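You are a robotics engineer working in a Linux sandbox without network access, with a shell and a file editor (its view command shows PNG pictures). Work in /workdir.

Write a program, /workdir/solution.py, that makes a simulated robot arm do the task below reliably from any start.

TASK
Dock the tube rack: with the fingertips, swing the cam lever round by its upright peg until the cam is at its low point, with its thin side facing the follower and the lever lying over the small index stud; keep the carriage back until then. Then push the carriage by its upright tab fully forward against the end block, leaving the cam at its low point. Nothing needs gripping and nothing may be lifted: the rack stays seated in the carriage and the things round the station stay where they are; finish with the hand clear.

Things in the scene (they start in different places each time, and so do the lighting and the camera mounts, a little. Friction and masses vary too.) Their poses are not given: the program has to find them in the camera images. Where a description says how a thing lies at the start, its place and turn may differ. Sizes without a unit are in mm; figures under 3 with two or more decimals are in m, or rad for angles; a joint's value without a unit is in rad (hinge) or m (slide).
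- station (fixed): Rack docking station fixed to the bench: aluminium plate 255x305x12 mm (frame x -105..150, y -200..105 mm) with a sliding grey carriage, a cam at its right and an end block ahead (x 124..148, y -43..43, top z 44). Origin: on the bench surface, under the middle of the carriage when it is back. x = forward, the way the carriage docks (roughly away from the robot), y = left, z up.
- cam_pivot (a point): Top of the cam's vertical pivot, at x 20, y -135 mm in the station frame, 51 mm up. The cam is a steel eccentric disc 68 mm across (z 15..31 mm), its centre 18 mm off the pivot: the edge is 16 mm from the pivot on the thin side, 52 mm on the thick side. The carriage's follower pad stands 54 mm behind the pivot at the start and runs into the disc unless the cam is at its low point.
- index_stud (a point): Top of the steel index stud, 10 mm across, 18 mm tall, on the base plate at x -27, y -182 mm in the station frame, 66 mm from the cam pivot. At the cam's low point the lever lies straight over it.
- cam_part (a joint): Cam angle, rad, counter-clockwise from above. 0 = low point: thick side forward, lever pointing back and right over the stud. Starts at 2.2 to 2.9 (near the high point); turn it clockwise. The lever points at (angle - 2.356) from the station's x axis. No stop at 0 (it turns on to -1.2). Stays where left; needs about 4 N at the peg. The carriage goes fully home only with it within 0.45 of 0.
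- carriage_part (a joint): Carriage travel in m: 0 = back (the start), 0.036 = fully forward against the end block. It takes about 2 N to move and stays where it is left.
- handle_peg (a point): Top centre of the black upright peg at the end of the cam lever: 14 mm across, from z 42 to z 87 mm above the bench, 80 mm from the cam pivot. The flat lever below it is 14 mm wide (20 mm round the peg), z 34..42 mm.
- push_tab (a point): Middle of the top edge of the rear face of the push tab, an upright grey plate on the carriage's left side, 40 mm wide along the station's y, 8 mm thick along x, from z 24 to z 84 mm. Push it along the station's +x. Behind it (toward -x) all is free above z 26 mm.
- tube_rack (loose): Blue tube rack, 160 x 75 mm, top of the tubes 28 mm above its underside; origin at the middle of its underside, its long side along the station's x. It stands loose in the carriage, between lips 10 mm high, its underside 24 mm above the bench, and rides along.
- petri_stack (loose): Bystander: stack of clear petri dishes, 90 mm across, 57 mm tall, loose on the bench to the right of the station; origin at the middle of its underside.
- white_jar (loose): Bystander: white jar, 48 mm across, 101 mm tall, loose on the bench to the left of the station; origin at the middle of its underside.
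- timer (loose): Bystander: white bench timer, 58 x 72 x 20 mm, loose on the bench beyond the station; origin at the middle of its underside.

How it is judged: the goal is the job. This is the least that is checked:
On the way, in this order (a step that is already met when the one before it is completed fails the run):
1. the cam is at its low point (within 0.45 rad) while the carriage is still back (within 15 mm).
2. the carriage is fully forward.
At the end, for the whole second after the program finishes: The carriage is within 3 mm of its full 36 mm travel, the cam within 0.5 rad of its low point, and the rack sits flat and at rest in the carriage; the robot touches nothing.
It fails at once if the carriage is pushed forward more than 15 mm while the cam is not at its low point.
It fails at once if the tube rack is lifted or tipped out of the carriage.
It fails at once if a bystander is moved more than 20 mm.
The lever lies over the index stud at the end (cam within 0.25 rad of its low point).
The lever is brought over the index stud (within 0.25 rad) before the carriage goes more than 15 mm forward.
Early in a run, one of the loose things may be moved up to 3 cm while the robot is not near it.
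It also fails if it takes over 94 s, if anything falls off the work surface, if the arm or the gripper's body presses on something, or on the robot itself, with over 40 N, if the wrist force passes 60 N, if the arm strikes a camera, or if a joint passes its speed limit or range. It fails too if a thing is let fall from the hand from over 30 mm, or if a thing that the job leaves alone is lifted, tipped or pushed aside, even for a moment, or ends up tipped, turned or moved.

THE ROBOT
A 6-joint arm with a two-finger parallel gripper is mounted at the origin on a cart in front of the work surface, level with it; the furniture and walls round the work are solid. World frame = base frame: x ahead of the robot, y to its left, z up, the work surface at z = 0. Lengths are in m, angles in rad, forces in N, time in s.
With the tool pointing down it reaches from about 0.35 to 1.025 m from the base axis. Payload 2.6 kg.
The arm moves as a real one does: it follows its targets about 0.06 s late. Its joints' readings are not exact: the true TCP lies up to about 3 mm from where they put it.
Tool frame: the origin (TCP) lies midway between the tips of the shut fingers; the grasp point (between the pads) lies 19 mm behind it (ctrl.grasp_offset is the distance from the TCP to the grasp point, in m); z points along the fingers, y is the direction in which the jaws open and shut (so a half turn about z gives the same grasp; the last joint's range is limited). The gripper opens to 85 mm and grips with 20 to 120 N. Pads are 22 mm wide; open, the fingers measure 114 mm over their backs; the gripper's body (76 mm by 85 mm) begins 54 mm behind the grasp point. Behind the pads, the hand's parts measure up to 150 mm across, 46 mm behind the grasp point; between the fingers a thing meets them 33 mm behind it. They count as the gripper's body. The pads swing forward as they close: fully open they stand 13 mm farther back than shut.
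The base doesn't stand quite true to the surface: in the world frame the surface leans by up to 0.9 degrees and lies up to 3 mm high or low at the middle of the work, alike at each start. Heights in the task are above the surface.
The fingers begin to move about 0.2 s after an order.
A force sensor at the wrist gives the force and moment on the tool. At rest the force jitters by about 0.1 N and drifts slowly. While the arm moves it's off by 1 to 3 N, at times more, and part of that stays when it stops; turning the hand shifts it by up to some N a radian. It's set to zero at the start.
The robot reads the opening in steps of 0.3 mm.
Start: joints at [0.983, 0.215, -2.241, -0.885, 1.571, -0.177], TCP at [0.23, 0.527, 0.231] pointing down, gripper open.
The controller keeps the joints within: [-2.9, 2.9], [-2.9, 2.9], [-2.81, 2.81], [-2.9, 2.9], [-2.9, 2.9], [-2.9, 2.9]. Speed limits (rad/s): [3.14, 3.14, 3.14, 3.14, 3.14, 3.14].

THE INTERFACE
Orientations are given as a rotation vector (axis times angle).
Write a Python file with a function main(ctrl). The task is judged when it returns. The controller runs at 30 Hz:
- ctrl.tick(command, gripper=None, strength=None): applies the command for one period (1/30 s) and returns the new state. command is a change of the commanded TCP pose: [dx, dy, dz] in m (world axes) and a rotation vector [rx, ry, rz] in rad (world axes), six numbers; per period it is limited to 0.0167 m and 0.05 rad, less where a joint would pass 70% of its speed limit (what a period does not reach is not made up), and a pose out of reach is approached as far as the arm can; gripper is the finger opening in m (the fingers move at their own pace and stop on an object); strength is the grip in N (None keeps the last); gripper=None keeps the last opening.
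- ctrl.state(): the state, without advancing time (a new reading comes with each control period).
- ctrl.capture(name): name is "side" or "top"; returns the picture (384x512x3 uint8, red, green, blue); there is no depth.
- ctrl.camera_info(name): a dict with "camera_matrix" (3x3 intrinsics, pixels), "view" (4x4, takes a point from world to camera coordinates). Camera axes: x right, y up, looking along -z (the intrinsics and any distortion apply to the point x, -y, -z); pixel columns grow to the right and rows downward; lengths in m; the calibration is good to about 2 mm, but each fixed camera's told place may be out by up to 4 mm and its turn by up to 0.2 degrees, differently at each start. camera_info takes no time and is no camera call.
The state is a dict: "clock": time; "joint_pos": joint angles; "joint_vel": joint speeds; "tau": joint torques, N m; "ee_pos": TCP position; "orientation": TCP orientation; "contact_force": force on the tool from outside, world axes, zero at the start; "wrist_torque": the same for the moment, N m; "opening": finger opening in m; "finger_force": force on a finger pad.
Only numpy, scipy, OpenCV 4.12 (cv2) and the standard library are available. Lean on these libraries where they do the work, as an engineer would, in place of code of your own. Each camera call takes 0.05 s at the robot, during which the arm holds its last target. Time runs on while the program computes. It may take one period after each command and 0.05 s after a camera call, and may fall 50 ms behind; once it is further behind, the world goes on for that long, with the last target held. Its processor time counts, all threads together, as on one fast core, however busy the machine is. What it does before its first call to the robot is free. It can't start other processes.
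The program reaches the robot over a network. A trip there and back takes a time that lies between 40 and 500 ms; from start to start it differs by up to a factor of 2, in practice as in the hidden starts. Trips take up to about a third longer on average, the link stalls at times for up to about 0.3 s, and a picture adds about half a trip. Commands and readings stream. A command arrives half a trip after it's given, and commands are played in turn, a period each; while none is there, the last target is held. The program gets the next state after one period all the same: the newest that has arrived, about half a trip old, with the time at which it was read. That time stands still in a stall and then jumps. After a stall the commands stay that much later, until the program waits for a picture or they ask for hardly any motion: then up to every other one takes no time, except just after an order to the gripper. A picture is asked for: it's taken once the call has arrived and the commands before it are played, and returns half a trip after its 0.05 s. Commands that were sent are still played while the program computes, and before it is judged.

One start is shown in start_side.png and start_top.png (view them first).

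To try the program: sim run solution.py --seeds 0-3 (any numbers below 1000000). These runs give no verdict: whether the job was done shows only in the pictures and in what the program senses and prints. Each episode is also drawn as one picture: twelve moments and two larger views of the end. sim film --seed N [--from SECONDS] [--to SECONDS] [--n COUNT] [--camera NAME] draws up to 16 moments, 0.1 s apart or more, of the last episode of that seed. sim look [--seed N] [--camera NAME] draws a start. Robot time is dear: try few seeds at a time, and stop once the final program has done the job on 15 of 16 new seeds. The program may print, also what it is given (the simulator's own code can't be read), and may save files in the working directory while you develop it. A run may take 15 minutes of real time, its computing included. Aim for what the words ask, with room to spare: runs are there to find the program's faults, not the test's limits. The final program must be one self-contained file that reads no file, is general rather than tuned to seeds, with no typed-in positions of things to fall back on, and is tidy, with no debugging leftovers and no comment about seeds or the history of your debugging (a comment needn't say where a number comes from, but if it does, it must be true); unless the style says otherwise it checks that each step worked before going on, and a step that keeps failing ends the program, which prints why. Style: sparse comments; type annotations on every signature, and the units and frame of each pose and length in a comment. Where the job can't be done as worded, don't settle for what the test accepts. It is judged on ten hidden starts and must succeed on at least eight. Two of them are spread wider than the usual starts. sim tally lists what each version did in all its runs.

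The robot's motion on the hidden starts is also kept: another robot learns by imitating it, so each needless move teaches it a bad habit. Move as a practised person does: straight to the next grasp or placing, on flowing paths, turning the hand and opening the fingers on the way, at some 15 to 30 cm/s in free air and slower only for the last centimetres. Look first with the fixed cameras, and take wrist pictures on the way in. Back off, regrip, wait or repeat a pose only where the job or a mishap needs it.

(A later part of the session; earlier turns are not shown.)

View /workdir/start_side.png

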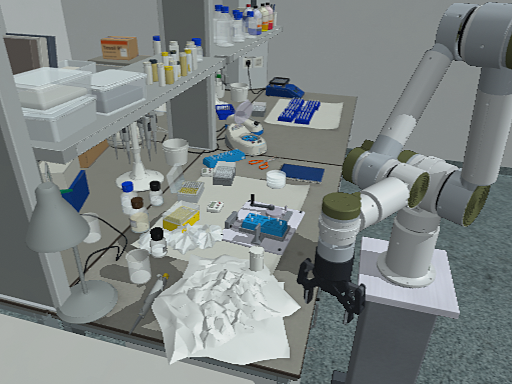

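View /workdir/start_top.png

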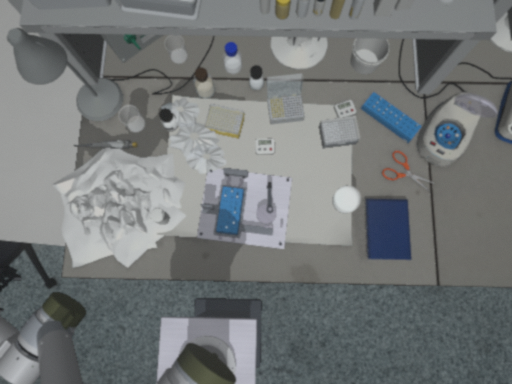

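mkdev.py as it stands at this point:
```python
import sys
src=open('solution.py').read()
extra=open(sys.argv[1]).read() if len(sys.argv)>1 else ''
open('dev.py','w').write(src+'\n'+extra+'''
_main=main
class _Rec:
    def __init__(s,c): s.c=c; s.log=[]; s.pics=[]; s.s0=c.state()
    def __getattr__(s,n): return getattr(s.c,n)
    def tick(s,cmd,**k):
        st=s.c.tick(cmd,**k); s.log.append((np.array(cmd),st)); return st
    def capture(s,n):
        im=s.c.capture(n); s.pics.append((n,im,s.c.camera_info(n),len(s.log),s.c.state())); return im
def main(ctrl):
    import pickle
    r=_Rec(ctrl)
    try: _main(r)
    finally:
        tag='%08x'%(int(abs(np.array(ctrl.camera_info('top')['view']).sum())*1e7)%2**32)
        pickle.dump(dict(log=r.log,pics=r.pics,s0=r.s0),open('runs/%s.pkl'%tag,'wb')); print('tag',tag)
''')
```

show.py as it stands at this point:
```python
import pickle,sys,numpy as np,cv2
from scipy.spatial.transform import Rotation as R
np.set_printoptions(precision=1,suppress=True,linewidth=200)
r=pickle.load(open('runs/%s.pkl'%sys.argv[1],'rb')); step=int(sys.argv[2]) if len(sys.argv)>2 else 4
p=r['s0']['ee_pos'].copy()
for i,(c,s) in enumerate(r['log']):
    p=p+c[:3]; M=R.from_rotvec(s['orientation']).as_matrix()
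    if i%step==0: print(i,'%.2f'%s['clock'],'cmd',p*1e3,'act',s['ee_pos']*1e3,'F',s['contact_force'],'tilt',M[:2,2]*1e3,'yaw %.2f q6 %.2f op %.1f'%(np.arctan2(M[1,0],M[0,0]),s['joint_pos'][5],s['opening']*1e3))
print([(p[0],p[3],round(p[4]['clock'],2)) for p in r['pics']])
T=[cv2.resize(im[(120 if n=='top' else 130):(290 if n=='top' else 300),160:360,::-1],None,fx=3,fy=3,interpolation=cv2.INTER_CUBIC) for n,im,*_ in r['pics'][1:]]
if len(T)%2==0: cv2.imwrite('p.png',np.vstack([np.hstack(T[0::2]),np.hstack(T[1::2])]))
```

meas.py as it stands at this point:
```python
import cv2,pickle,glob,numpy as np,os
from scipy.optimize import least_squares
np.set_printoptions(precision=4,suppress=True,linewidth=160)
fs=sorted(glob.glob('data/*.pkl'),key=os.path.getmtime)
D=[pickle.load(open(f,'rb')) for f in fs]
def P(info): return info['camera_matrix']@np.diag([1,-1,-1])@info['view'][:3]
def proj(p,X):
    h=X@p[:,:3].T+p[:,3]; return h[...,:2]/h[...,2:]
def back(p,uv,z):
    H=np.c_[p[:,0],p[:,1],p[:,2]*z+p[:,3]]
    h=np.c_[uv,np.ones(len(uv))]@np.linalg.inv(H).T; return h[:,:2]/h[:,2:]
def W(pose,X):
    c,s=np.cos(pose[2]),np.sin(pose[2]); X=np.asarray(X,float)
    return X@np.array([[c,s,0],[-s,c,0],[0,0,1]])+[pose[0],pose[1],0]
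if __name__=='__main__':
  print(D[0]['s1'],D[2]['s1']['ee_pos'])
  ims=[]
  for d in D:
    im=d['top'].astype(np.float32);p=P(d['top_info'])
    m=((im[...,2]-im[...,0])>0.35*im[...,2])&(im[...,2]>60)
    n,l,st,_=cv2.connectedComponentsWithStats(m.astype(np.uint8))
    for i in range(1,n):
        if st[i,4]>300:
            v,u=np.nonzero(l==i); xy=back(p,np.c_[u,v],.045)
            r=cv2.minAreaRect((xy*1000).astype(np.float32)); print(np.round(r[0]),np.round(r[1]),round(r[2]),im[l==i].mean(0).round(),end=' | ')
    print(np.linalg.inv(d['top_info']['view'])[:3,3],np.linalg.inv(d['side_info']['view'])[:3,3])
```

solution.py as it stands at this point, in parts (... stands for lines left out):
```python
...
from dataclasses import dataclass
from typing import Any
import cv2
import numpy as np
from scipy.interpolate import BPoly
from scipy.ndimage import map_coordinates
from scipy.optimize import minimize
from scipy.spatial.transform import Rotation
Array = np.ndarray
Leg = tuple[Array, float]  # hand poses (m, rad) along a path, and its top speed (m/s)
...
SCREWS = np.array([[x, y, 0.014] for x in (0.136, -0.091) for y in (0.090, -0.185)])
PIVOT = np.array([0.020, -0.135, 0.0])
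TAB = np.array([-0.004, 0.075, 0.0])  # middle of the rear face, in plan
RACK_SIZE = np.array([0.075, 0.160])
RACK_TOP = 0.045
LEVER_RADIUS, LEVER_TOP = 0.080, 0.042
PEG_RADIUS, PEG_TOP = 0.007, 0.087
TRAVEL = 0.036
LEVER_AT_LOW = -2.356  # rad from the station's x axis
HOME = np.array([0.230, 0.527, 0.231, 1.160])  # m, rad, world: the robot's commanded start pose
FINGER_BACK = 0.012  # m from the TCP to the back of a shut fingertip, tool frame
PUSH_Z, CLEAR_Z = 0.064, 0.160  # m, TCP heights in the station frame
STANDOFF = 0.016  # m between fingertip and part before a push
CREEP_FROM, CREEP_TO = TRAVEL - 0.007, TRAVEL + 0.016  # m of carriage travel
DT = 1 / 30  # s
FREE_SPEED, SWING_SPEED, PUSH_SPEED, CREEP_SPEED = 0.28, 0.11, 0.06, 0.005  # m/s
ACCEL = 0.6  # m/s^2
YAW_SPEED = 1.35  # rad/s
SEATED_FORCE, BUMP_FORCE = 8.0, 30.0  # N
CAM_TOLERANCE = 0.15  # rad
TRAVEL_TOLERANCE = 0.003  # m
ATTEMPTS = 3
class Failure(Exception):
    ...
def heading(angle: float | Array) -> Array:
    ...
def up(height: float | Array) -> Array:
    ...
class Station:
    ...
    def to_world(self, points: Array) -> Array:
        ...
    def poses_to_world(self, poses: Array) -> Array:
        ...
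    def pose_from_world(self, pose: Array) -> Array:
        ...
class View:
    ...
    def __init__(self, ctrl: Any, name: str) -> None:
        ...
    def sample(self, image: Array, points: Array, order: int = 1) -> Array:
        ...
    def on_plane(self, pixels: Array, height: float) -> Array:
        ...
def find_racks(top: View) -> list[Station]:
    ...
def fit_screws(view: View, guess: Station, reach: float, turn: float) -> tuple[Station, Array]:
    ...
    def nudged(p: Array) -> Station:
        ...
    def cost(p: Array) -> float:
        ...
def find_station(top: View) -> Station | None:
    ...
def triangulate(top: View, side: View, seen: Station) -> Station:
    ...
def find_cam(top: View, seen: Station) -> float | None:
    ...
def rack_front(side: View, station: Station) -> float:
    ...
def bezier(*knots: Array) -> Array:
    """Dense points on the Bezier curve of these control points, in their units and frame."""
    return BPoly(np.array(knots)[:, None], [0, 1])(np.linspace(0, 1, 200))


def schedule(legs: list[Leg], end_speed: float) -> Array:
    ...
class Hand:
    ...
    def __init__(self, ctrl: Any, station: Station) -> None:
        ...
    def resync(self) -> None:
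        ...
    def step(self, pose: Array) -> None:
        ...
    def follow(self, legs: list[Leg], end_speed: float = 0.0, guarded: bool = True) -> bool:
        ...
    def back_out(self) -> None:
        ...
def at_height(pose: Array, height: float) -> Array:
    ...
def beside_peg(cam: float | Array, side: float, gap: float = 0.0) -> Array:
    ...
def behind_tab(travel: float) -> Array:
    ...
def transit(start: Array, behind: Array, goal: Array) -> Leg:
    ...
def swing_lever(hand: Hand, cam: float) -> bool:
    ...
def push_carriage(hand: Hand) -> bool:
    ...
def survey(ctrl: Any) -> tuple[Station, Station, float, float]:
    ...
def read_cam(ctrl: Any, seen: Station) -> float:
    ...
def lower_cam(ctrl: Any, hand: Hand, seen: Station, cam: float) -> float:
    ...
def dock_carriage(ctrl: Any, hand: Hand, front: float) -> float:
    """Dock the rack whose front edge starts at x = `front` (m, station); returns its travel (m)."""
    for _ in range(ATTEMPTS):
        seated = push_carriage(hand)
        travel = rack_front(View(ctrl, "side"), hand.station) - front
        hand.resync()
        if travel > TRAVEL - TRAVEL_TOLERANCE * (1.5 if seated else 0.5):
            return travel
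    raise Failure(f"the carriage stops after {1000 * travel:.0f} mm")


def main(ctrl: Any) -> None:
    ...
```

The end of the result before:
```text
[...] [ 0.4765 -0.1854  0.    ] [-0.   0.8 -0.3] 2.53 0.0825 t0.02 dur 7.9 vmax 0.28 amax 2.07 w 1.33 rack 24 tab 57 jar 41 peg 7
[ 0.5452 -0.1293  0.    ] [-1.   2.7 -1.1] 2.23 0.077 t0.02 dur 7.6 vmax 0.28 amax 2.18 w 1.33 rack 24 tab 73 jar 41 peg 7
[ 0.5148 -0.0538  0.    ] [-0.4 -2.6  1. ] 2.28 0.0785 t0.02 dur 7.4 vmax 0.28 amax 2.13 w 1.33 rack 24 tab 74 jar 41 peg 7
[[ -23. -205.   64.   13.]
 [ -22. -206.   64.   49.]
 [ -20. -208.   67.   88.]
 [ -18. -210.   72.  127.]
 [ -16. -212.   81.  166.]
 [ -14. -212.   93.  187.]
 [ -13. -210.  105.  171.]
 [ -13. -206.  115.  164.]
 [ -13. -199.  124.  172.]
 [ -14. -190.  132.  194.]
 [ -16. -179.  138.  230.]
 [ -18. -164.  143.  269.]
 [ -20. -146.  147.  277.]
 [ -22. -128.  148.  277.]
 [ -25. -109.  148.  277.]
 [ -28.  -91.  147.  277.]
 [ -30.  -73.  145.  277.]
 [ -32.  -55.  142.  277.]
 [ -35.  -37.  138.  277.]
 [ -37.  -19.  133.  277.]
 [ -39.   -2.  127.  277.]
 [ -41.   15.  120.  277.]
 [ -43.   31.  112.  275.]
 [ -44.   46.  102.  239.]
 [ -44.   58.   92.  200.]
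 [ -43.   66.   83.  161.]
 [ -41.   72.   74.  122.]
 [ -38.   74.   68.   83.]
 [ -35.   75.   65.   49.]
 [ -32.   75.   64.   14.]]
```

```bash
cd /workdir; sed -i 's/np.linspace(0, 1, 200))/np.linspace(0, 1, 1000))/' solution.py; python3 offl.py | head -3; cat > ana.py <<'E'
import pickle,sys,glob,os,numpy as np,cv2
import solution as S
np.set_printoptions(precision=1,suppress=True,linewidth=200)
class C:
    def __init__(s,pics): s.pics=list(pics); s.cur=None
    def capture(s,n): s.cur=s.pics.pop(0); assert s.cur[0]==n; return s.cur[1]
    def camera_info(s,n): return s.cur[2]
fs=sorted(glob.glob('runs/*.pkl'),key=os.path.getmtime)[-int(sys.argv[1]):]
tiles=[]
for f in fs:
    r=pickle.load(open(f,'rb')); c=C(r['pics']); seen,st,cam,fr=S.survey(c)
    cmd=S.HOME+np.cumsum([np.r_[a[:3],a[5]] for a,b in r['log']],0); cmd=np.array([st.pose_from_world(p) for p in cmd])
    act=np.array([st.pose_from_world(np.r_[b['ee_pos'],0]) for a,b in r['log']]); F=np.array([b['contact_force'] for a,b in r['log']])
    k=r['pics'][2][3]; kk=np.argmin(cmd[:k,3]); F0=r['pics'][2][4]['contact_force']; dF=np.linalg.norm(F[k:]-F0,axis=1)
    creep=np.sum(np.abs(np.diff(cmd[k:,0])-.005/30)<1e-6); lag=np.argmin([np.abs(cmd[20:70,1]-act[20+l:70+l,1]).mean() for l in range(25)])
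    hit=np.argmax(dF>8)
    print(f[5:13],'st',(st.origin*1e3).round(),'%.2f cam0 %.2f'%(st.yaw,cam),'lag',lag,'swingF %.0f'%np.linalg.norm(F[:k],axis=1).max(),'stop x %.1f y %.1f z %.1f'%tuple(act[k+dF.argmax(),:3]*1e3),'pushF %.1f peak %.0f creep %.1fs'%(dF[:max(hit-8,1)].max(),dF.max(),creep/30),'q3 %.2f q6 %.2f'%(min(b['joint_pos'][2] for a,b in r['log']),max(abs(b['joint_pos'][5]) for a,b in r['log'])),'pics',len(r['pics']))
E
python3 mkdev.py; sim run dev.py --seeds 1-4; python3 ana.py 4
```

```text
[ 0.5478 -0.0306  0.    ] [ 0.2 -1.5  0.6] 2.59 0.0785 t0.02 dur 7.5 vmax 0.28 amax 0.83 w 1.33 rack 24 tab 64 jar 41 peg 7
[ 0.5899 -0.131   0.    ] [ 0.6  2.2 -0.8] 2.39 0.083 t0.02 dur 7.8 vmax 0.28 amax 0.97 w 1.34 rack 24 tab 61 jar 41 peg 7
[ 0.4961 -0.1419  0.    ] [-0.  -1.2  0.5] 2.74 0.0805 t0.02 dur 7.8 vmax 0.28 amax 0.89 w 1.34 rack 19 tab 54 jar 41 peg 7
seed 1: ran (14.07 s)
  peaks (forces smoothed over 0.04 s; joint_speed as a share of its limit): {'wrist_N': 21.83, 'joint_speed': 0.4}
  printed:
    Docked: cam at -0.13 rad, carriage 36.0 mm forward.
    tag 0005d9c7
seed 2: ran (13.72 s)
  peaks (forces smoothed over 0.04 s; joint_speed as a share of its limit): {'wrist_N': 27.13, 'joint_speed': 0.42}
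  printed:
    Docked: cam at -0.01 rad, carriage 36.5 mm forward.
    tag 000fe81f
seed 3: ran (13.87 s)
  peaks (forces smoothed over 0.04 s; joint_speed as a share of its limit): {'wrist_N': 21.19, 'joint_speed': 0.4}
  printed:
    Docked: cam at -0.02 rad, carriage 36.5 mm forward.
    tag 0003999e
seed 4: ran (14.37 s)
  peaks (forces smoothed over 0.04 s; joint_speed as a share of its limit): {'wrist_N': 19.12, 'joint_speed': 0.41}
  printed:
    Docked: cam at -0.08 rad, carriage 37.0 mm forward.
    tag 00176bb7
seed 1 drawn, picture: /workdir/pics/film_18_1.png
seed 2 drawn, picture: /workdir/pics/film_18_2.png
seed 3 drawn, picture: /workdir/pics/film_18_3.png
seed 4 drawn, picture: /workdir/pics/film_18_4.png
4 run
0003999e st [ 496. -143.    0.] 0.04 cam0 2.74 lag 7 swingF 7 stop x 20.2 y 75.1 z 64.3 pushF 5.5 peak 22 creep 1.8s q3 -2.64 q6 1.51 pics 4
0005d9c7 st [548. -32.   1.] 0.22 cam0 2.59 lag 8 swingF 6 stop x 22.0 y 75.4 z 64.1 pushF 5.4 peak 22 creep 2.2s q3 -2.55 q6 1.57 pics 4
00176bb7 st [515. -97.  -0.] -0.21 cam0 2.83 lag 7 swingF 9 stop x 22.1 y 75.3 z 64.1 pushF 4.5 peak 20 creep 2.2s q3 -2.61 q6 1.80 pics 4
000fe81f st [ 591. -129.   -1.] -0.21 cam0 2.39 lag 9 swingF 7 stop x 16.1 y 75.3 z 63.8 pushF 5.4 peak 28 creep 1.2s q3 -2.54 q6 1.84 pics 4
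```

```bash
cd /workdir; cat >> ana.py <<'E'
    ka=kk-3+np.argmax((act[kk-3:kk+20,:3]-cmd[kk,:3])@S.heading(2.356)*(act[kk-3:kk+20,2]<.08)-(act[kk-3:kk+20,2]>=.08)); e=(act[ka]-cmd[kk])[:3]*1e3
    top=S.View(c,'top'); print('      end-of-swing act-cmd',e,'along %.1f'%(e@S.heading(2.356)),'cam %.2f'%S.find_cam(top,seen),'fuse',(st.origin-seen.origin)*1e3)
    X,Y=np.meshgrid(np.arange(150,-110,-.75)/1e3,np.arange(110,-250,-.75)/1e3,indexing='ij')
    pts=seen.to_world(np.stack([X,Y,0*X+.042],-1)); im=np.stack([top.sample(r['pics'][2][1][...,j].astype(float),pts,3) for j in(2,1,0)],-1).clip(0,255).astype(np.uint8).copy()
    for x,y in((20,-135),(-27,-182),(-36.6,-191.6)): cv2.circle(im,(round((110-y)/.75),round((150-x)/.75)),2,(0,0,255),-1)
    tiles.append(im)
while len(tiles)%4: tiles.append(0*tiles[0])
cv2.imwrite('p.png',np.vstack([np.hstack(tiles[i:i+4]) for i in range(0,len(tiles),4)]))
E
python3 ana.py 4
```

View /workdir/p.png

```bash
cd /workdir; python3 show.py 0005d9c7 3 | sed -n 26,130p
```

```text
0003999e st [ 496. -143.    0.] 0.04 cam0 2.74 lag 7 swingF 7 stop x 20.2 y 75.1 z 64.3 pushF 5.5 peak 22 creep 1.8s q3 -2.64 q6 1.51 pics 4
      end-of-swing act-cmd [ 0.5 -1.2 -1.4] along -1.2 cam -0.02 fuse [-0.  -1.2  0.5]
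0005d9c7 st [548. -32.   1.] 0.22 cam0 2.59 lag 8 swingF 6 stop x 22.0 y 75.4 z 64.1 pushF 5.4 peak 22 creep 2.2s q3 -2.55 q6 1.57 pics 4
      end-of-swing act-cmd [ 1.4 -0.1 -2. ] along -1.0 cam -0.13 fuse [ 0.2 -1.5  0.6]
00176bb7 st [515. -97.  -0.] -0.21 cam0 2.83 lag 7 swingF 9 stop x 22.1 y 75.3 z 64.1 pushF 4.5 peak 20 creep 2.2s q3 -2.61 q6 1.80 pics 4
      end-of-swing act-cmd [ 1.4 -0.3 -2.3] along -1.2 cam -0.08 fuse [ 2.7  1.  -0.2]
000fe81f st [ 591. -129.   -1.] -0.21 cam0 2.39 lag 9 swingF 7 stop x 16.1 y 75.3 z 63.8 pushF 5.4 peak 28 creep 1.2s q3 -2.54 q6 1.84 pics 4
      end-of-swing act-cmd [ 1.4 -2.8 -0.6] along -3.0 cam -0.01 fuse [ 0.6  2.2 -0.8]
```

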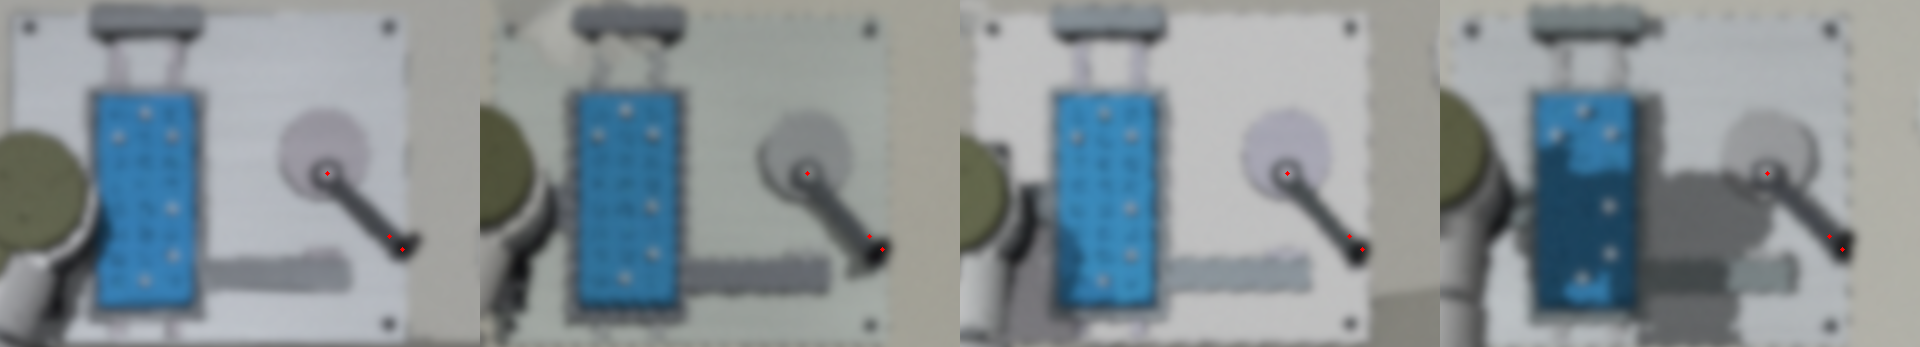

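```text
75 3.06 cmd [586.7   3.3 130.8] act [545.1  66.7 162.7] F [-1.2 -1.2 -1.2] tilt [-1.2  0. ] yaw 0.62 q6 -0.68 op 0.0
78 3.16 cmd [601.2 -17.9 119.7] act [560.4  44.7 154.7] F [-0.3 -1.1 -0.6] tilt [-1.4  0.1] yaw 0.59 q6 -0.69 op 0.0
81 3.26 cmd [615.1 -38.5 107. ] act [575.4  23.  145.8] F [-0.4  0.  -1.1] tilt [-1.6  0.2] yaw 0.56 q6 -0.70 op 0.0
84 3.37 cmd [628.1 -58.   92.2] act [591.4  -0.3 134.9] F [-1.8 -0.8 -1.1] tilt [-1.8  0.3] yaw 0.54 q6 -0.71 op 0.0
87 3.47 cmd [638.1 -73.4  77.6] act [605.8 -21.2 123.4] F [-1.  -0.4 -0.3] tilt [-1.7  0.3] yaw 0.51 q6 -0.72 op 0.0
90 3.56 cmd [644.7 -84.4  65.7] act [618.5 -39.9 111.2] F [-1.7 -0.9 -1. ] tilt [-1.7  0.4] yaw 0.49 q6 -0.72 op 0.0
93 3.67 cmd [649.1 -92.6  58.9] act [631.9 -60.4  94.5] F [-1.2 -0.9 -1.5] tilt [-2.4  0.5] yaw 0.47 q6 -0.73 op 0.0
96 3.74 cmd [652.1 -98.6  58.2] act [638.5 -71.5  83. ] F [ 0.  -0.9 -1. ] tilt [-4.  1.] yaw 0.46 q6 -0.73 op 0.0
99 3.86 cmd [ 654.7 -103.9   58.2] act [645.1 -83.5  68.9] F [-1.2 -0.6 -1.7] tilt [-6.   1.7] yaw 0.46 q6 -0.74 op 0.0
102 3.96 cmd [ 657.3 -109.3   58.2] act [649.4 -90.8  63.2] F [-1.8 -0.6 -2.9] tilt [-6.   1.8] yaw 0.46 q6 -0.75 op 0.0
105 4.05 cmd [ 660.6 -113.8   58.2] act [655.  -96.3  66. ] F [-1.1  0.1 -0.5] tilt [ 3.4 -1.1] yaw 0.46 q6 -0.76 op 0.0
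108 4.16 cmd [ 666.2 -122.5   58.2] act [ 659.1 -101.9   67.3] F [-1.  -0.4 -0.2] tilt [ 5.9 -1.9] yaw 0.46 q6 -0.76 op 0.0
111 4.27 cmd [ 670.9 -132.3   58.2] act [ 661.2 -107.2   66.2] F [-1.  -0.9 -0.6] tilt [ 2.9 -1. ] yaw 0.45 q6 -0.77 op 0.0
114 4.37 cmd [ 674.3 -142.8   58.2] act [ 664.9 -111.5   65.5] F [-3.6  3.   4.3] tilt [1.5 0.8] yaw 0.37 q6 -0.69 op -0.0
117 4.47 cmd [ 676.2 -153.6   58.2] act [ 670.9 -120.2   65.7] F [-1.3  4.2  0.3] tilt [2.6 1.2] yaw 0.24 q6 -0.57 op -0.0
120 4.55 cmd [ 676.7 -164.5   58.2] act [ 675.1 -128.2   65.8] F [2.2 4.9 0. ] tilt [3.5 1.6] yaw 0.13 q6 -0.47 op -0.0
123 4.67 cmd [ 675.8 -175.4   58.2] act [ 679.1 -140.3   66. ] F [ 2.9  3.8 -1.7] tilt [4.3 1.5] yaw -0.02 q6 -0.33 op -0.0
126 4.77 cmd [ 673.4 -186.1   58.2] act [ 680.7 -151.4   66.2] F [ 3.   3.8 -1. ] tilt [4.7 1. ] yaw -0.16 q6 -0.21 op -0.0
129 4.87 cmd [ 669.6 -196.4   58.2] act [ 680.9 -162.7   66.3] F [ 3.3  3.7 -1. ] tilt [5.1 0.5] yaw -0.29 q6 -0.09 op -0.0
132 4.97 cmd [ 664.4 -206.1   58.2] act [ 679.6 -173.9   66.4] F [ 2.8  1.7 -0.6] tilt [5.4 0.1] yaw -0.42 q6 0.03 op -0.0
135 5.07 cmd [ 658.  -215.    58.2] act [ 676.9 -184.8   66.5] F [ 2.1  2.1 -0.3] tilt [ 5.5 -0.3] yaw -0.56 q6 0.15 op -0.0
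138 5.17 cmd [ 650.5 -223.    58.2] act [ 673.5 -195.3   66.3] F [-2.2  4.9  2.3] tilt [4.8 0.1] yaw -0.69 q6 0.26 op -0.0
141 5.27 cmd [ 642.  -229.9   58.2] act [ 668.2 -205.1   65.2] F [1.2 3.5 3.1] tilt [2.5 0.7] yaw -0.83 q6 0.38 op -0.0
144 5.37 cmd [ 632.7 -235.6   58.2] act [ 660.7 -213.8   63. ] F [1.4 2.  2.7] tilt [-0.6  1.7] yaw -0.96 q6 0.50 op -0.0
147 5.46 cmd [ 622.7 -240.    58.2] act [ 653.5 -221.    62.8] F [1.5 2.6 3.1] tilt [-0.6  1.8] yaw -1.08 q6 0.61 op -0.0
150 5.55 cmd [ 612.1 -243.1   58.2] act [ 645.6 -227.2   62.9] F [1.9 2.7 4. ] tilt [-0.5  1.8] yaw -1.20 q6 0.72 op -0.0
153 5.64 cmd [ 601.3 -244.7   58.2] act [ 637.  -232.3   63. ] F [2.1 3.7 3.1] tilt [-0.3  1.8] yaw -1.33 q6 0.83 op -0.0
156 5.77 cmd [ 590.3 -244.9   58.2] act [ 624.3 -237.5   63. ] F [1.2 4.3 2.8] tilt [-0.3  2. ] yaw -1.49 q6 0.98 op -0.0
159 5.87 cmd [ 579.5 -243.6   58.2] act [ 613.6 -240.    62.9] F [2.2 4.4 2.5] tilt [-0.5  2.4] yaw -1.63 q6 1.10 op -0.0
162 5.97 cmd [ 570.9 -241.5   58.2] act [ 602.7 -241.1   62.8] F [1.1 4.3 0.9] tilt [-0.8  2.7] yaw -1.76 q6 1.22 op -0.0
165 6.06 cmd [ 568.  -240.6   58.2] act [ 592.6 -240.9   62.7] F [3.1 3.9 1.2] tilt [-1.   2.9] yaw -1.88 q6 1.34 op -0.0
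168 6.16 cmd [ 570.3 -242.1   59.1] act [ 581.8 -239.4   62.6] F [ 3.6  4.4 -0.7] tilt [-1.4  2.9] yaw -2.01 q6 1.46 op -0.0
171 6.26 cmd [ 574.4 -244.6   66.4] act [ 574.1 -237.4   62.6] F [2.3 4.5 0.3] tilt [-2.1  3.1] yaw -2.10 q6 1.54 op -0.0
174 6.37 cmd [ 577.6 -245.7   80.6] act [ 572.3 -236.9   62.6] F [ 1.6  3.7 -1.6] tilt [-2.4  2.9] yaw -2.13 q6 1.57 op -0.0
177 6.47 cmd [ 578.7 -243.1   98.8] act [ 572.2 -237.7   63.5] F [-2.3  3.1 -2.4] tilt [-5.9  3.6] yaw -2.13 q6 1.57 op -0.0
180 6.57 cmd [ 577.2 -236.1  113.8] act [ 575.9 -240.4   73.3] F [-2.   3.1 -1.4] tilt [-5.9  3.6] yaw -2.13 q6 1.57 op 0.0
183 6.65 cmd [ 573.4 -224.3  125.7] act [ 578.6 -242.    87.2] F [-1.6  2.2 -1.5] tilt [-4.3  2.7] yaw -2.13 q6 1.57 op 0.0
186 6.74 cmd [ 567.  -206.5  135. ] act [ 579.7 -242.   105.5] F [-2.3  1.2  0.3] tilt [-0.6  0.1] yaw -2.12 q6 1.57 op 0.0
189 6.87 cmd [ 558.  -182.3  140.8] act [ 580.7 -234.9  127.5] F [-0.8  2.4  0.1] tilt [ 7.4 -4.7] yaw -2.09 q6 1.55 op 0.0
192 6.97 cmd [ 548.3 -156.5  142.6] act [ 575.7 -221.2  138.1] F [-2.8  2.6  0.1] tilt [ 6.2 -3.8] yaw -2.05 q6 1.52 op 0.0
195 7.07 cmd [ 538.5 -130.6  141.3] act [ 568.7 -201.3  146.7] F [-1.2  1.3  0.1] tilt [ 6.7 -3.9] yaw -2.00 q6 1.49 op 0.0
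198 7.15 cmd [ 528.7 -104.9  137.7] act [ 559.7 -179.1  149.5] F [-2.6  4.5 -0.3] tilt [ 1.4 -0.8] yaw -1.94 q6 1.45 op 0.0
201 7.26 cmd [519.3 -79.5 132.1] act [ 549.1 -150.6  150.7] F [-2.3  1.7 -0.5] tilt [ 1.2 -0.6] yaw -1.86 q6 1.41 op 0.0
204 7.37 cmd [510.1 -54.6 124.3] act [ 538.8 -122.4  148.7] F [-3.3  2.1  0.3] tilt [ 1.4 -0.7] yaw -1.78 q6 1.37 op 0.0
207 7.45 cmd [501.5 -30.3 114.1] act [ 531.1 -100.9  145.4] F [-1.8  2.4  0.9] tilt [ 1.9 -0.8] yaw -1.72 q6 1.34 op 0.0
210 7.57 cmd [494.   -7.2 101. ] act [521.3 -71.6 141. ] F [-3.6  1.7 -0.4] tilt [ 7.2 -2.5] yaw -1.63 q6 1.30 op 0.0
213 7.65 cmd [489.3  11.1  86.4] act [515.  -51.1 135.5] F [-3.3  1.1 -0.1] tilt [10.9 -3.4] yaw -1.57 q6 1.28 op 0.0
216 7.76 cmd [488.3  22.7  72.6] act [506.4 -24.7 124.1] F [-2.7  0.5  1.3] tilt [11.9 -3. ] yaw -1.50 q6 1.25 op 0.0
219 7.86 cmd [491.2  28.3  62.3] act [499.8  -2.1 110.2] F [-3.6  3.  -0.9] tilt [12.  -2.4] yaw -1.44 q6 1.23 op 0.0
222 7.96 cmd [495.9  30.1  58.3] act [495.6  15.   94.5] F [-2.6  3.4 -0.5] tilt [ 9.4 -1.5] yaw -1.39 q6 1.22 op 0.0
225 8.40 cmd [497.5  30.5  58.2] act [501.4  32.6  66.8] F [-3.   1.9 -1.2] tilt [ 4.  -0.6] yaw -1.35 q6 1.21 op 0.0
228 8.52 cmd [501.8  31.5  58.2] act [501.2  33.2  66.5] F [-3.4  1.9 -0.8] tilt [ 3.4 -0.5] yaw -1.35 q6 1.21 op 0.0
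231 8.62 cmd [507.5  32.8  58.2] act [501.   33.6  66. ] F [-2.8  1.9 -0.7] tilt [ 2.6 -0.4] yaw -1.35 q6 1.21 op 0.0
234 8.68 cmd [513.2  34.1  58.2] act [500.9  34.1  65.6] F [-3.8  1.6 -1.3] tilt [ 1.9 -0.4] yaw -1.35 q6 1.21 op 0.0
237 8.82 cmd [518.9  35.4  58.2] act [508.   35.9  65.6] F [-2.8  1.2 -0.7] tilt [ 2.7 -0.4] yaw -1.35 q6 1.22 op 0.0
240 8.92 cmd [524.6  36.7  58.2] act [513.9  37.3  65.4] F [-3.5  2.  -0.9] tilt [ 2.1 -0.3] yaw -1.35 q6 1.22 op 0.0
243 9.02 cmd [530.2  38.   58.2] act [518.6  38.4  65.1] F [-7.2  0.5  2.6] tilt [ 0.5 -0.6] yaw -1.35 q6 1.22 op -0.0
246 9.12 cmd [535.9  39.2  58.2] act [524.2  39.7  65. ] F [-5.5  1.   0.7] tilt [ 0.  -0.5] yaw -1.35 q6 1.23 op -0.0
249 9.22 cmd [540.6  40.3  58.2] act [530.   41.1  65. ] F [-4.9  1.6  1.4] tilt [ 0.1 -0.3] yaw -1.35 q6 1.23 op -0.0
252 9.30 cmd [541.4  40.5  58.2] act [534.8  42.1  64.9] F [-4.8  2.   1.4] tilt [ 0.1 -0.2] yaw -1.35 q6 1.24 op -0.0
255 9.42 cmd [541.9  40.6  58.2] act [541.4  43.6  64.9] F [-4.8  1.9  0.3] tilt [ 0.1 -0.2] yaw -1.35 q6 1.24 op -0.0
258 9.52 cmd [542.4  40.7  58.2] act [544.1  44.3  64.9] F [-4.3  1.9  0.1] tilt [ 0.3 -0.1] yaw -1.35 q6 1.24 op -0.0
261 9.61 cmd [542.8  40.8  58.2] act [544.1  44.3  64.9] F [-4.9  1.7  1.6] tilt [-0.  -0.2] yaw -1.35 q6 1.24 op -0.0
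264 9.72 cmd [543.3  40.9  58.2] act [544.5  44.3  64.9] F [-4.6  1.7  1.4] tilt [-0.2 -0.1] yaw -1.35 q6 1.24 op -0.0
267 9.80 cmd [543.8  41.   58.2] act [544.9  44.4  64.8] F [-5.1  1.7  1.3] tilt [-0.3 -0. ] yaw -1.35 q6 1.24 op -0.0
270 9.92 cmd [544.3  41.2  58.2] act [545.4  44.6  64.8] F [-5.2  1.7  0.2] tilt [-0.5 -0. ] yaw -1.35 q6 1.24 op -0.0
273 10.02 cmd [544.8  41.3  58.2] act [545.9  44.7  64.9] F [-5.   2.  -0.6] tilt [-0.5 -0.1] yaw -1.35 q6 1.24 op -0.0
276 10.10 cmd [545.3  41.4  58.2] act [546.4  44.8  64.9] F [-5.   1.9 -0.8] tilt [-0.5 -0.1] yaw -1.35 q6 1.24 op -0.0
279 10.22 cmd [545.8  41.5  58.2] act [547.   44.9  64.8] F [-4.6  1.8  0.2] tilt [-0.2 -0. ] yaw -1.35 q6 1.24 op -0.0
282 10.31 cmd [546.3  41.6  58.2] act [547.5  45.   64.8] F [-4.9  1.9  0.1] tilt [-0.1  0. ] yaw -1.35 q6 1.24 op -0.0
285 10.42 cmd [546.7  41.7  58.2] act [548.   45.2  64.8] F [-4.8  2.1 -0.1] tilt [-0.2  0. ] yaw -1.35 q6 1.24 op -0.0
288 10.52 cmd [547.2  41.8  58.2] act [548.5  45.3  64.8] F [-4.8  1.8  0.1] tilt [-0.2  0. ] yaw -1.35 q6 1.24 op -0.0
291 10.61 cmd [547.7  41.9  58.2] act [548.9  45.4  64.8] F [-4.7  2.2 -0.4] tilt [-0.3  0. ] yaw -1.35 q6 1.24 op -0.0
294 10.72 cmd [548.2  42.   58.2] act [549.5  45.5  64.8] F [-5.1  2.  -0.4] tilt [-0.3  0. ] yaw -1.35 q6 1.24 op -0.0
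297 10.81 cmd [548.7  42.2  58.2] act [549.9  45.6  64.8] F [-5.1  2.  -0.6] tilt [-0.2  0. ] yaw -1.35 q6 1.24 op -0.0
300 10.91 cmd [549.2  42.3  58.2] act [550.4  45.7  64.8] F [-4.6  2.1 -0.6] tilt [-0.3  0. ] yaw -1.35 q6 1.24 op -0.0
303 11.02 cmd [549.7  42.4  58.2] act [550.9  45.8  64.8] F [-4.8  2.1 -0.8] tilt [-0.3  0. ] yaw -1.35 q6 1.25 op -0.0
306 11.11 cmd [550.2  42.5  58.2] act [551.4  45.9  64.8] F [-4.8  2.2 -0.9] tilt [-0.3  0. ] yaw -1.35 q6 1.25 op -0.0
309 11.21 cmd [550.6  42.6  58.2] act [551.9  46.   64.8] F [-4.9  2.  -0.9] tilt [-0.3  0. ] yaw -1.35 q6 1.25 op -0.0
312 11.32 cmd [551.1  42.7  58.2] act [552.4  46.1  64.8] F [-4.9  2.2 -1.1] tilt [-0.3  0. ] yaw -1.35 q6 1.25 op -0.0
315 11.39 cmd [551.6  42.8  58.2] act [552.5  46.2  64.8] F [-8.2  1.6  1.3] tilt [-0.7 -0.3] yaw -1.35 q6 1.25 op -0.0
318 11.52 cmd [551.6  42.8  58.2] act [552.6  46.2  64.7] F [-13.2   0.8   6.1] tilt [-1.4 -0.7] yaw -1.35 q6 1.25 op -0.0
321 11.62 cmd [547.1  41.8  59.2] act [552.7  46.2  64.7] F [-17.2   0.5   9. ] tilt [-1.8 -1.1] yaw -1.35 q6 1.25 op -0.0
324 11.72 cmd [540.1  40.2  65.9] act [552.8  46.2  64.6] F [-20.7  -0.3  12.3] tilt [-2.4 -1.5] yaw -1.35 q6 1.25 op -0.0
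327 11.81 cmd [534.2  38.9  80. ] act [552.7  46.2  64.6] F [-20.1  -0.1  12. ] tilt [-2.4 -1.4] yaw -1.35 q6 1.25 op -0.0
330 11.92 cmd [530.3  38.  100.7] act [547.4  46.7  63.9] F [-2.6  2.2 -2.6] tilt [-8.   0.8] yaw -1.35 q6 1.25 op -0.0
333 12.00 cmd [528.4  37.5 122.5] act [541.4  45.7  71.7] F [-2.   0.8 -1.8] tilt [-5.   0.5] yaw -1.35 q6 1.24 op 0.0
336 12.12 cmd [527.7  37.4 138.6] act [535.1  44.4  91. ] F [-2.7  2.3 -2.4] tilt [-5.1  0.5] yaw -1.35 q6 1.24 op 0.0
339 12.22 cmd [527.6  37.3 149.1] act [532.7  43.7 114.6] F [-2.5  1.9  0.1] tilt [-2.1  0.2] yaw -1.35 q6 1.24 op 0.0
342 12.29 cmd [527.6  37.3 153.9] act [531.9  43.6 131.9] F [-1.8  1.5  1.3] tilt [ 2.3 -0.3] yaw -1.35 q6 1.24 op 0.0
[('top', 0, 0.22), ('side', 0, 0.5), ('top', 225, 8.38), ('side', 344, 12.68)]
```

```bash
cd /workdir; python3 - <<'E'
s=open('solution.py').read()
s=s.replace("if travel > TRAVEL - TRAVEL_TOLERANCE * (1.5 if seated else 0.5):","if seated and travel > TRAVEL - TRAVEL_TOLERANCE:")
s=s.replace('f"the carriage stops after {1000 * travel:.0f} mm"','f"the carriage does not seat on the end block; it is {1000 * travel:.0f} mm forward"')
open('solution.py','w').write(s)
E
mkdir -p looks; time for i in $(seq 100 179); do sim look --seed $i --camera top >/dev/null; mv pics/look_$i.png looks/; done
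cat > lk.py <<'E'
from meas import *
import solution as S
info=dict(camera_matrix=D[0]['top_info']['camera_matrix']); from scipy.spatial.transform import Rotation as R
Ts=[np.linalg.inv(d['top_info']['view']) for d in D]; T=np.eye(4); T[:3,:3]=R.from_matrix([t[:3,:3] for t in Ts]).mean().as_matrix(); T[:3,3]=np.mean([t[:3,3] for t in Ts],0); info['view']=np.linalg.inv(T)
class C:
    def __init__(s,im): s.im=im
    def capture(s,n): return s.im
    def camera_info(s,n): return info
rows=[];tiles=[]
for f in sorted(glob.glob('looks/*.png')):
    im=cv2.imread(f)[...,::-1]; top=S.View(C(im),'top'); st=S.find_station(top)
    if st is None: print(f,'NONE'); continue
    cam=S.find_cam(top,st); c=np.sort(S.fit_screws(top,st,.002,0)[1]); rk=S.find_racks(top)
    rows.append([*st.origin[:2],st.yaw,cam,c[0],c[1],len(rk),np.linalg.norm(rk[0].origin-st.origin),abs(rk[0].yaw-st.yaw)])
    X,Y=np.meshgrid(np.arange(170,-120,-2)/1e3,np.arange(130,-230,-2)/1e3,indexing='ij')
    pts=st.to_world(np.stack([X,Y,0*X+.042],-1)); t=np.stack([top.sample(im[...,j].astype(float),pts) for j in(2,1,0)],-1).astype(np.uint8).copy()
    for x,y in((20,-135),(20+80*np.cos(cam-2.356),-135+80*np.sin(cam-2.356)),(0,75)): cv2.circle(t,(round((130-y)/2),round((170-x)/2)),1,(0,0,255),-1)
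    tiles.append(t)
rows=np.array(rows);print(len(rows));print(rows.min(0));print(rows.max(0)); print(np.sort(rows[:,4])[:8])
while len(tiles)%10: tiles.append(0*tiles[0])
cv2.imwrite('p.png',np.vstack([np.hstack(tiles[i:i+10]) for i in range(0,len(tiles),10)]))
E
python3 lk.py
```

View /workdir/p.png

```text
0
mv: cannot stat 'pics/look_100.png': No such file or directory
mv: cannot stat 'pics/look_101.png': No such file or directory
mv: cannot stat 'pics/look_102.png': No such file or directory
mv: cannot stat 'pics/look_103.png': No such file or directory
mv: cannot stat 'pics/look_104.png': No such file or directory
mv: cannot stat 'pics/look_105.png': No such file or directory
mv: cannot stat 'pics/look_106.png': No such file or directory
mv: cannot stat 'pics/look_107.png': No such file or directory
mv: cannot stat 'pics/look_108.png': No such file or directory
mv: cannot stat 'pics/look_109.png': No such file or directory
mv: cannot stat 'pics/look_110.png': No such file or directory
mv: cannot stat 'pics/look_111.png': No such file or directory
mv: cannot stat 'pics/look_112.png': No such file or directory
mv: cannot stat 'pics/look_113.png': No such file or directory
mv: cannot stat 'pics/look_114.png': No such file or directory
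mv: cannot stat 'pics/look_115.png': No such file or directory
mv: cannot stat 'pics/look_116.png': No such file or directory
mv: cannot stat 'pics/look_117.png': No such file or directory
mv: cannot stat 'pics/look_118.png': No such file or directory
mv: cannot stat 'pics/look_119.png': No such file or directory
mv: cannot stat 'pics/look_120.png': No such file or directory
mv: cannot stat 'pics/look_121.png': No such file or directory
mv: cannot stat 'pics/look_122.png': No such file or directory
mv: cannot stat 'pics/look_123.png': No such file or directory
mv: cannot stat 'pics/look_124.png': No such file or directory
mv: cannot stat 'pics/look_125.png': No such file or directory
mv: cannot stat 'pics/look_126.png': No such file or directory
mv: cannot stat 'pics/look_127.png': No such file or directory
mv: cannot stat 'pics/look_128.png': No such file or directory
mv: cannot stat 'pics/look_129.png': No such file or directory
mv: cannot stat 'pics/look_130.png': No such file or directory
mv: cannot stat 'pics/look_131.png': No such file or directory
mv: cannot stat 'pics/look_132.png': No such file or directory
mv: cannot stat 'pics/look_133.png': No such file or directory
mv: cannot stat 'pics/look_134.png': No such file or directory
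mv: cannot stat 'pics/look_135.png': No such file or directory
mv: cannot stat 'pics/look_136.png': No such file or directory
mv: cannot stat 'pics/look_137.png': No such file or directory
mv: cannot stat 'pics/look_138.png': No such file or directory
mv: cannot stat 'pics/look_139.png': No such file or directory
mv: cannot stat 'pics/look_140.png': No such file or directory
mv: cannot stat 'pics/look_141.png': No such file or directory
mv: cannot stat 'pics/look_142.png': No such file or directory
mv: cannot stat 'pics/look_143.png': No such file or directory
mv: cannot stat 'pics/look_144.png': No such file or directory
mv: cannot stat 'pics/look_145.png': No such file or directory
mv: cannot stat 'pics/look_146.png': No such file or directory
mv: cannot stat 'pics/look_147.png': No such file or directory
mv: cannot stat 'pics/look_148.png': No such file or directory
mv: cannot stat 'pics/look_149.png': No such file or directory
mv: cannot stat 'pics/look_150.png': No such file or directory
mv: cannot stat 'pics/look_151.png': No such file or directory
mv: cannot stat 'pics/look_152.png': No such file or directory
mv: cannot stat 'pics/look_153.png': No such file or directory
mv: cannot stat 'pics/look_154.png': No such file or directory
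mv: cannot stat 'pics/look_155.png': No such file or directory
mv: cannot stat 'pics/look_156.png': No such file or directory
mv: cannot stat 'pics/look_157.png': No such file or directory
mv: cannot stat 'pics/look_158.png': No such file or directory
mv: cannot stat 'pics/look_159.png': No such file or directory
mv: cannot stat 'pics/look_160.png': No such file or directory
mv: cannot stat 'pics/look_161.png': No such file or directory
mv: cannot stat 'pics/look_162.png': No such file or directory
mv: cannot stat 'pics/look_163.png': No such file or directory
mv: cannot stat 'pics/look_164.png': No such file or directory
mv: cannot stat 'pics/look_165.png': No such file or directory
mv: cannot stat 'pics/look_166.png': No such file or directory
mv: cannot stat 'pics/look_167.png': No such file or directory
mv: cannot stat 'pics/look_168.png': No such file or directory
mv: cannot stat 'pics/look_169.png': No such file or directory
mv: cannot stat 'pics/look_170.png': No such file or directory
mv: cannot stat 'pics/look_171.png': No such file or directory
mv: cannot stat 'pics/look_172.png': No such file or directory
mv: cannot stat 'pics/look_173.png': No such file or directory
mv: cannot stat 'pics/look_174.png': No such file or directory
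mv: cannot stat 'pics/look_175.png': No such file or directory
mv: cannot stat 'pics/look_176.png': No such file or directory
mv: cannot stat 'pics/look_177.png': No such file or directory
mv: cannot stat 'pics/look_178.png': No such file or directory
mv: cannot stat 'pics/look_179.png': No such file or directory

real	2m24.670s
user	0m2.175s
sys	0m0.504s
Traceback (most recent call last):
  File "/workdir/lk.py", line 19, in <module>
    rows=np.array(rows);print(len(rows));print(rows.min(0));print(rows.max(0)); print(np.sort(rows[:,4])[:8])
                                               ~~~~~~~~^^^
ValueError: zero-size array to reduction operation minimum which has no identity
```

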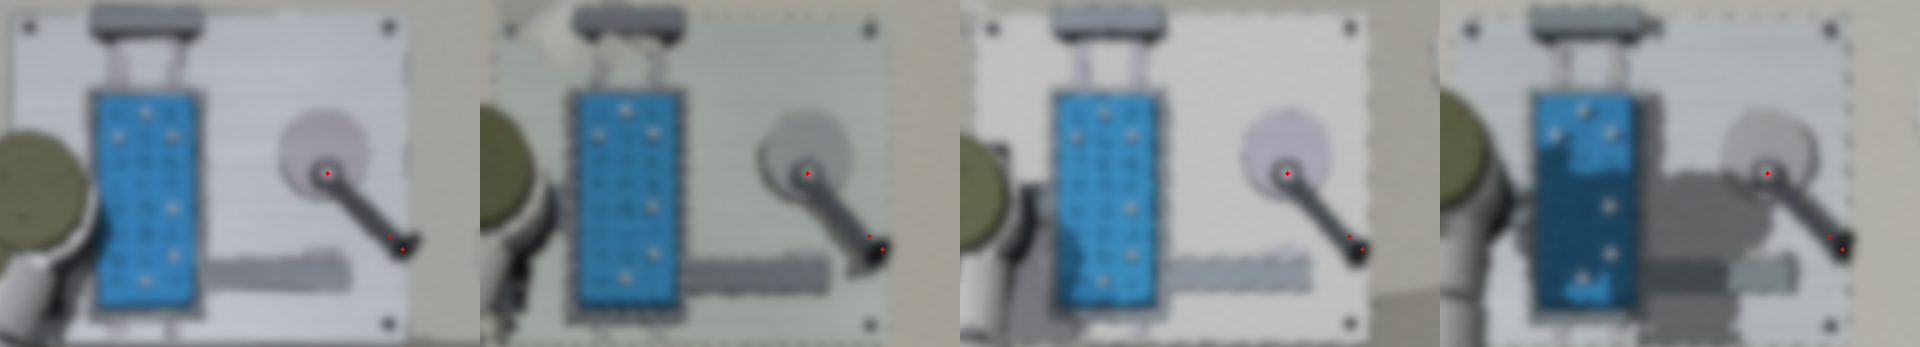

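```bash
cd /workdir; ls pics | head -20; ls pics | wc -l; mv pics/look_1.png pics/side_look.png; mv pics/look_*.png looks/; python3 lk.py
```

View /workdir/p.png

```text
film_13_0.png
film_14_0.png
film_18_1.png
film_18_2.png
film_18_3.png
film_18_4.png
look_1.png
look_10.png
look_11.png
look_12.png
look_13.png
look_14.png
look_15.png
look_16.png
look_17.png
look_18.png
look_19.png
look_2.png
look_20.png
look_21.png
88
81
[ 0.3889 -0.2616 -0.3068  2.23    0.      0.1917  1.      0.0006  0.    ]
[0.6168 0.0786 0.3319 2.94   0.4343 0.4401 2.     0.0046 0.0205]
[0.     0.     0.0001 0.0007 0.0179 0.0222 0.0263 0.0275]
```

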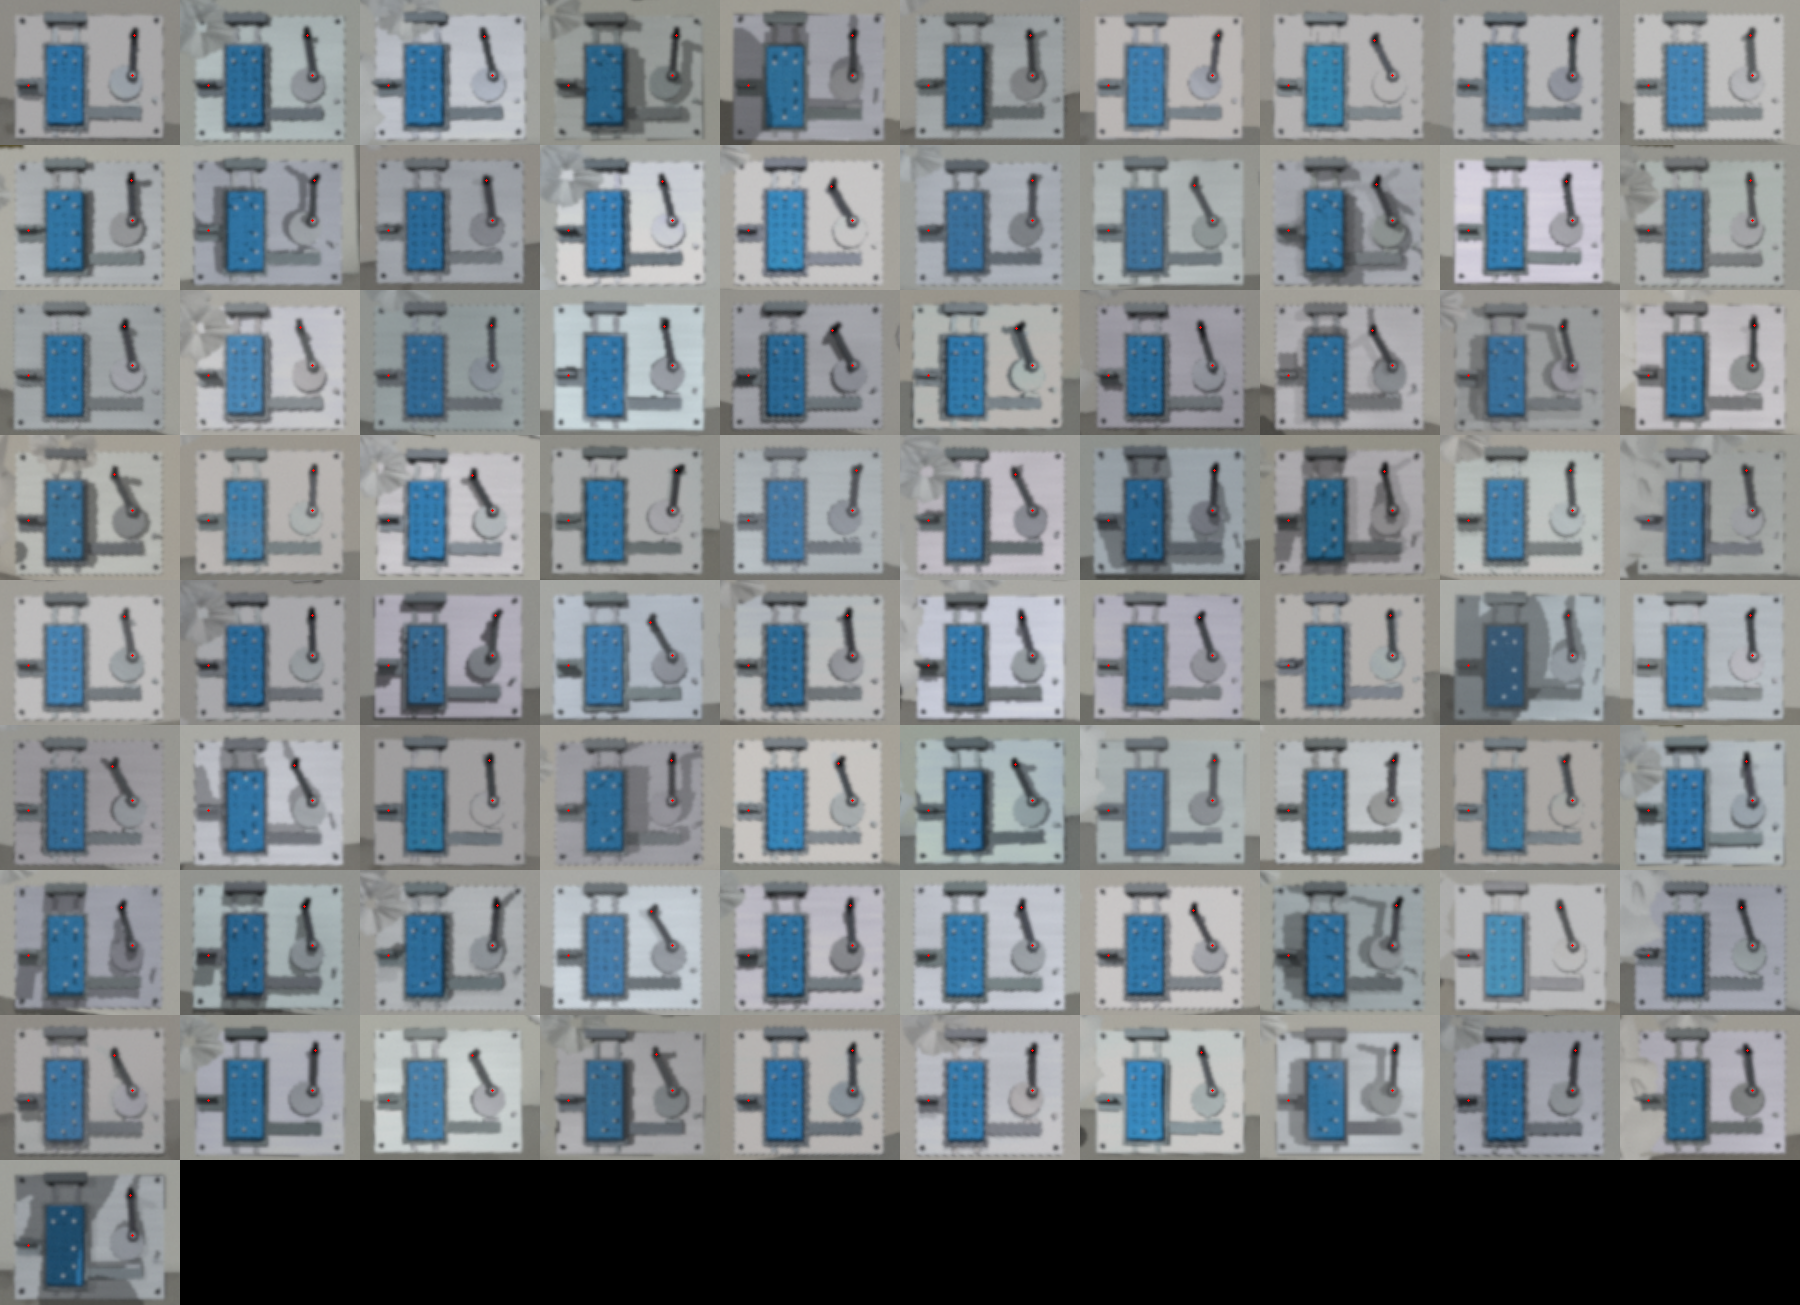

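```bash
cd /workdir; cat >> lk.py <<'E'
out=[]
for f in glob.glob('looks/*.png'):
    n=int(f.split('_')[1][:-4]); seed=n+97
    if n<3: continue
    top=S.View(C(cv2.imread(f)[...,::-1]),'top'); rk=S.find_racks(top); st=S.find_station(top)
    if len(rk)>1: print(seed,[(r.origin[:2].round(2),S.fit_screws(top,r,.016,.06)[1].round(2)) for r in rk])
    out.append((seed,np.linalg.norm(st.to_world(S.TAB+[-.04,0,0])),*st.origin[:2],st.yaw,top.sample(top.shade,st.to_world(S.PIVOT+[-.08,0,0])[None])[0]))
out=np.array(out)
for j,n in enumerate(['r','x','y','yaw','shade'],1):
    o=out[np.argsort(out[:,j])]; print(n,[(int(a[0]),round(a[j],3)) for a in np.r_[o[:3],o[-3:]]])
E
python3 lk.py | sed 's/np.float64//g'
```

```text
81
[ 0.3889 -0.2616 -0.3068  2.23    0.      0.1917  1.      0.0006  0.    ]
[0.6168 0.0786 0.3319 2.94   0.4343 0.4401 2.     0.0046 0.0205]
[0.     0.     0.0001 0.0007 0.0179 0.0222 0.0263 0.0275]
173 [(array([ 0.39, -0.19]), array([0.24, 0.23, 0.37, 0.32], dtype=float32)), (array([ 0.36, -0.59]), array([0.02, 0.01, 0.01, 0.13], dtype=float32))]
r [(173, (0.37)), (138, (0.377)), (116, (0.398)), (108, (0.558)), (145, (0.565)), (125, (0.588))]
x [(173, (0.389)), (137, (0.41)), (138, (0.429)), (108, (0.587)), (145, (0.598)), (125, (0.617))]
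y [(117, (-0.262)), (137, (-0.253)), (130, (-0.238)), (170, (0.047)), (143, (0.065)), (179, (0.079))]
yaw [(139, (-0.307)), (112, (-0.3)), (104, (-0.293)), (132, (0.246)), (138, (0.247)), (126, (0.332))]
shade [(163, (4.611)), (110, (4.612)), (141, (4.619)), (120, (5.012)), (105, (5.038)), (169, (5.053))]
```

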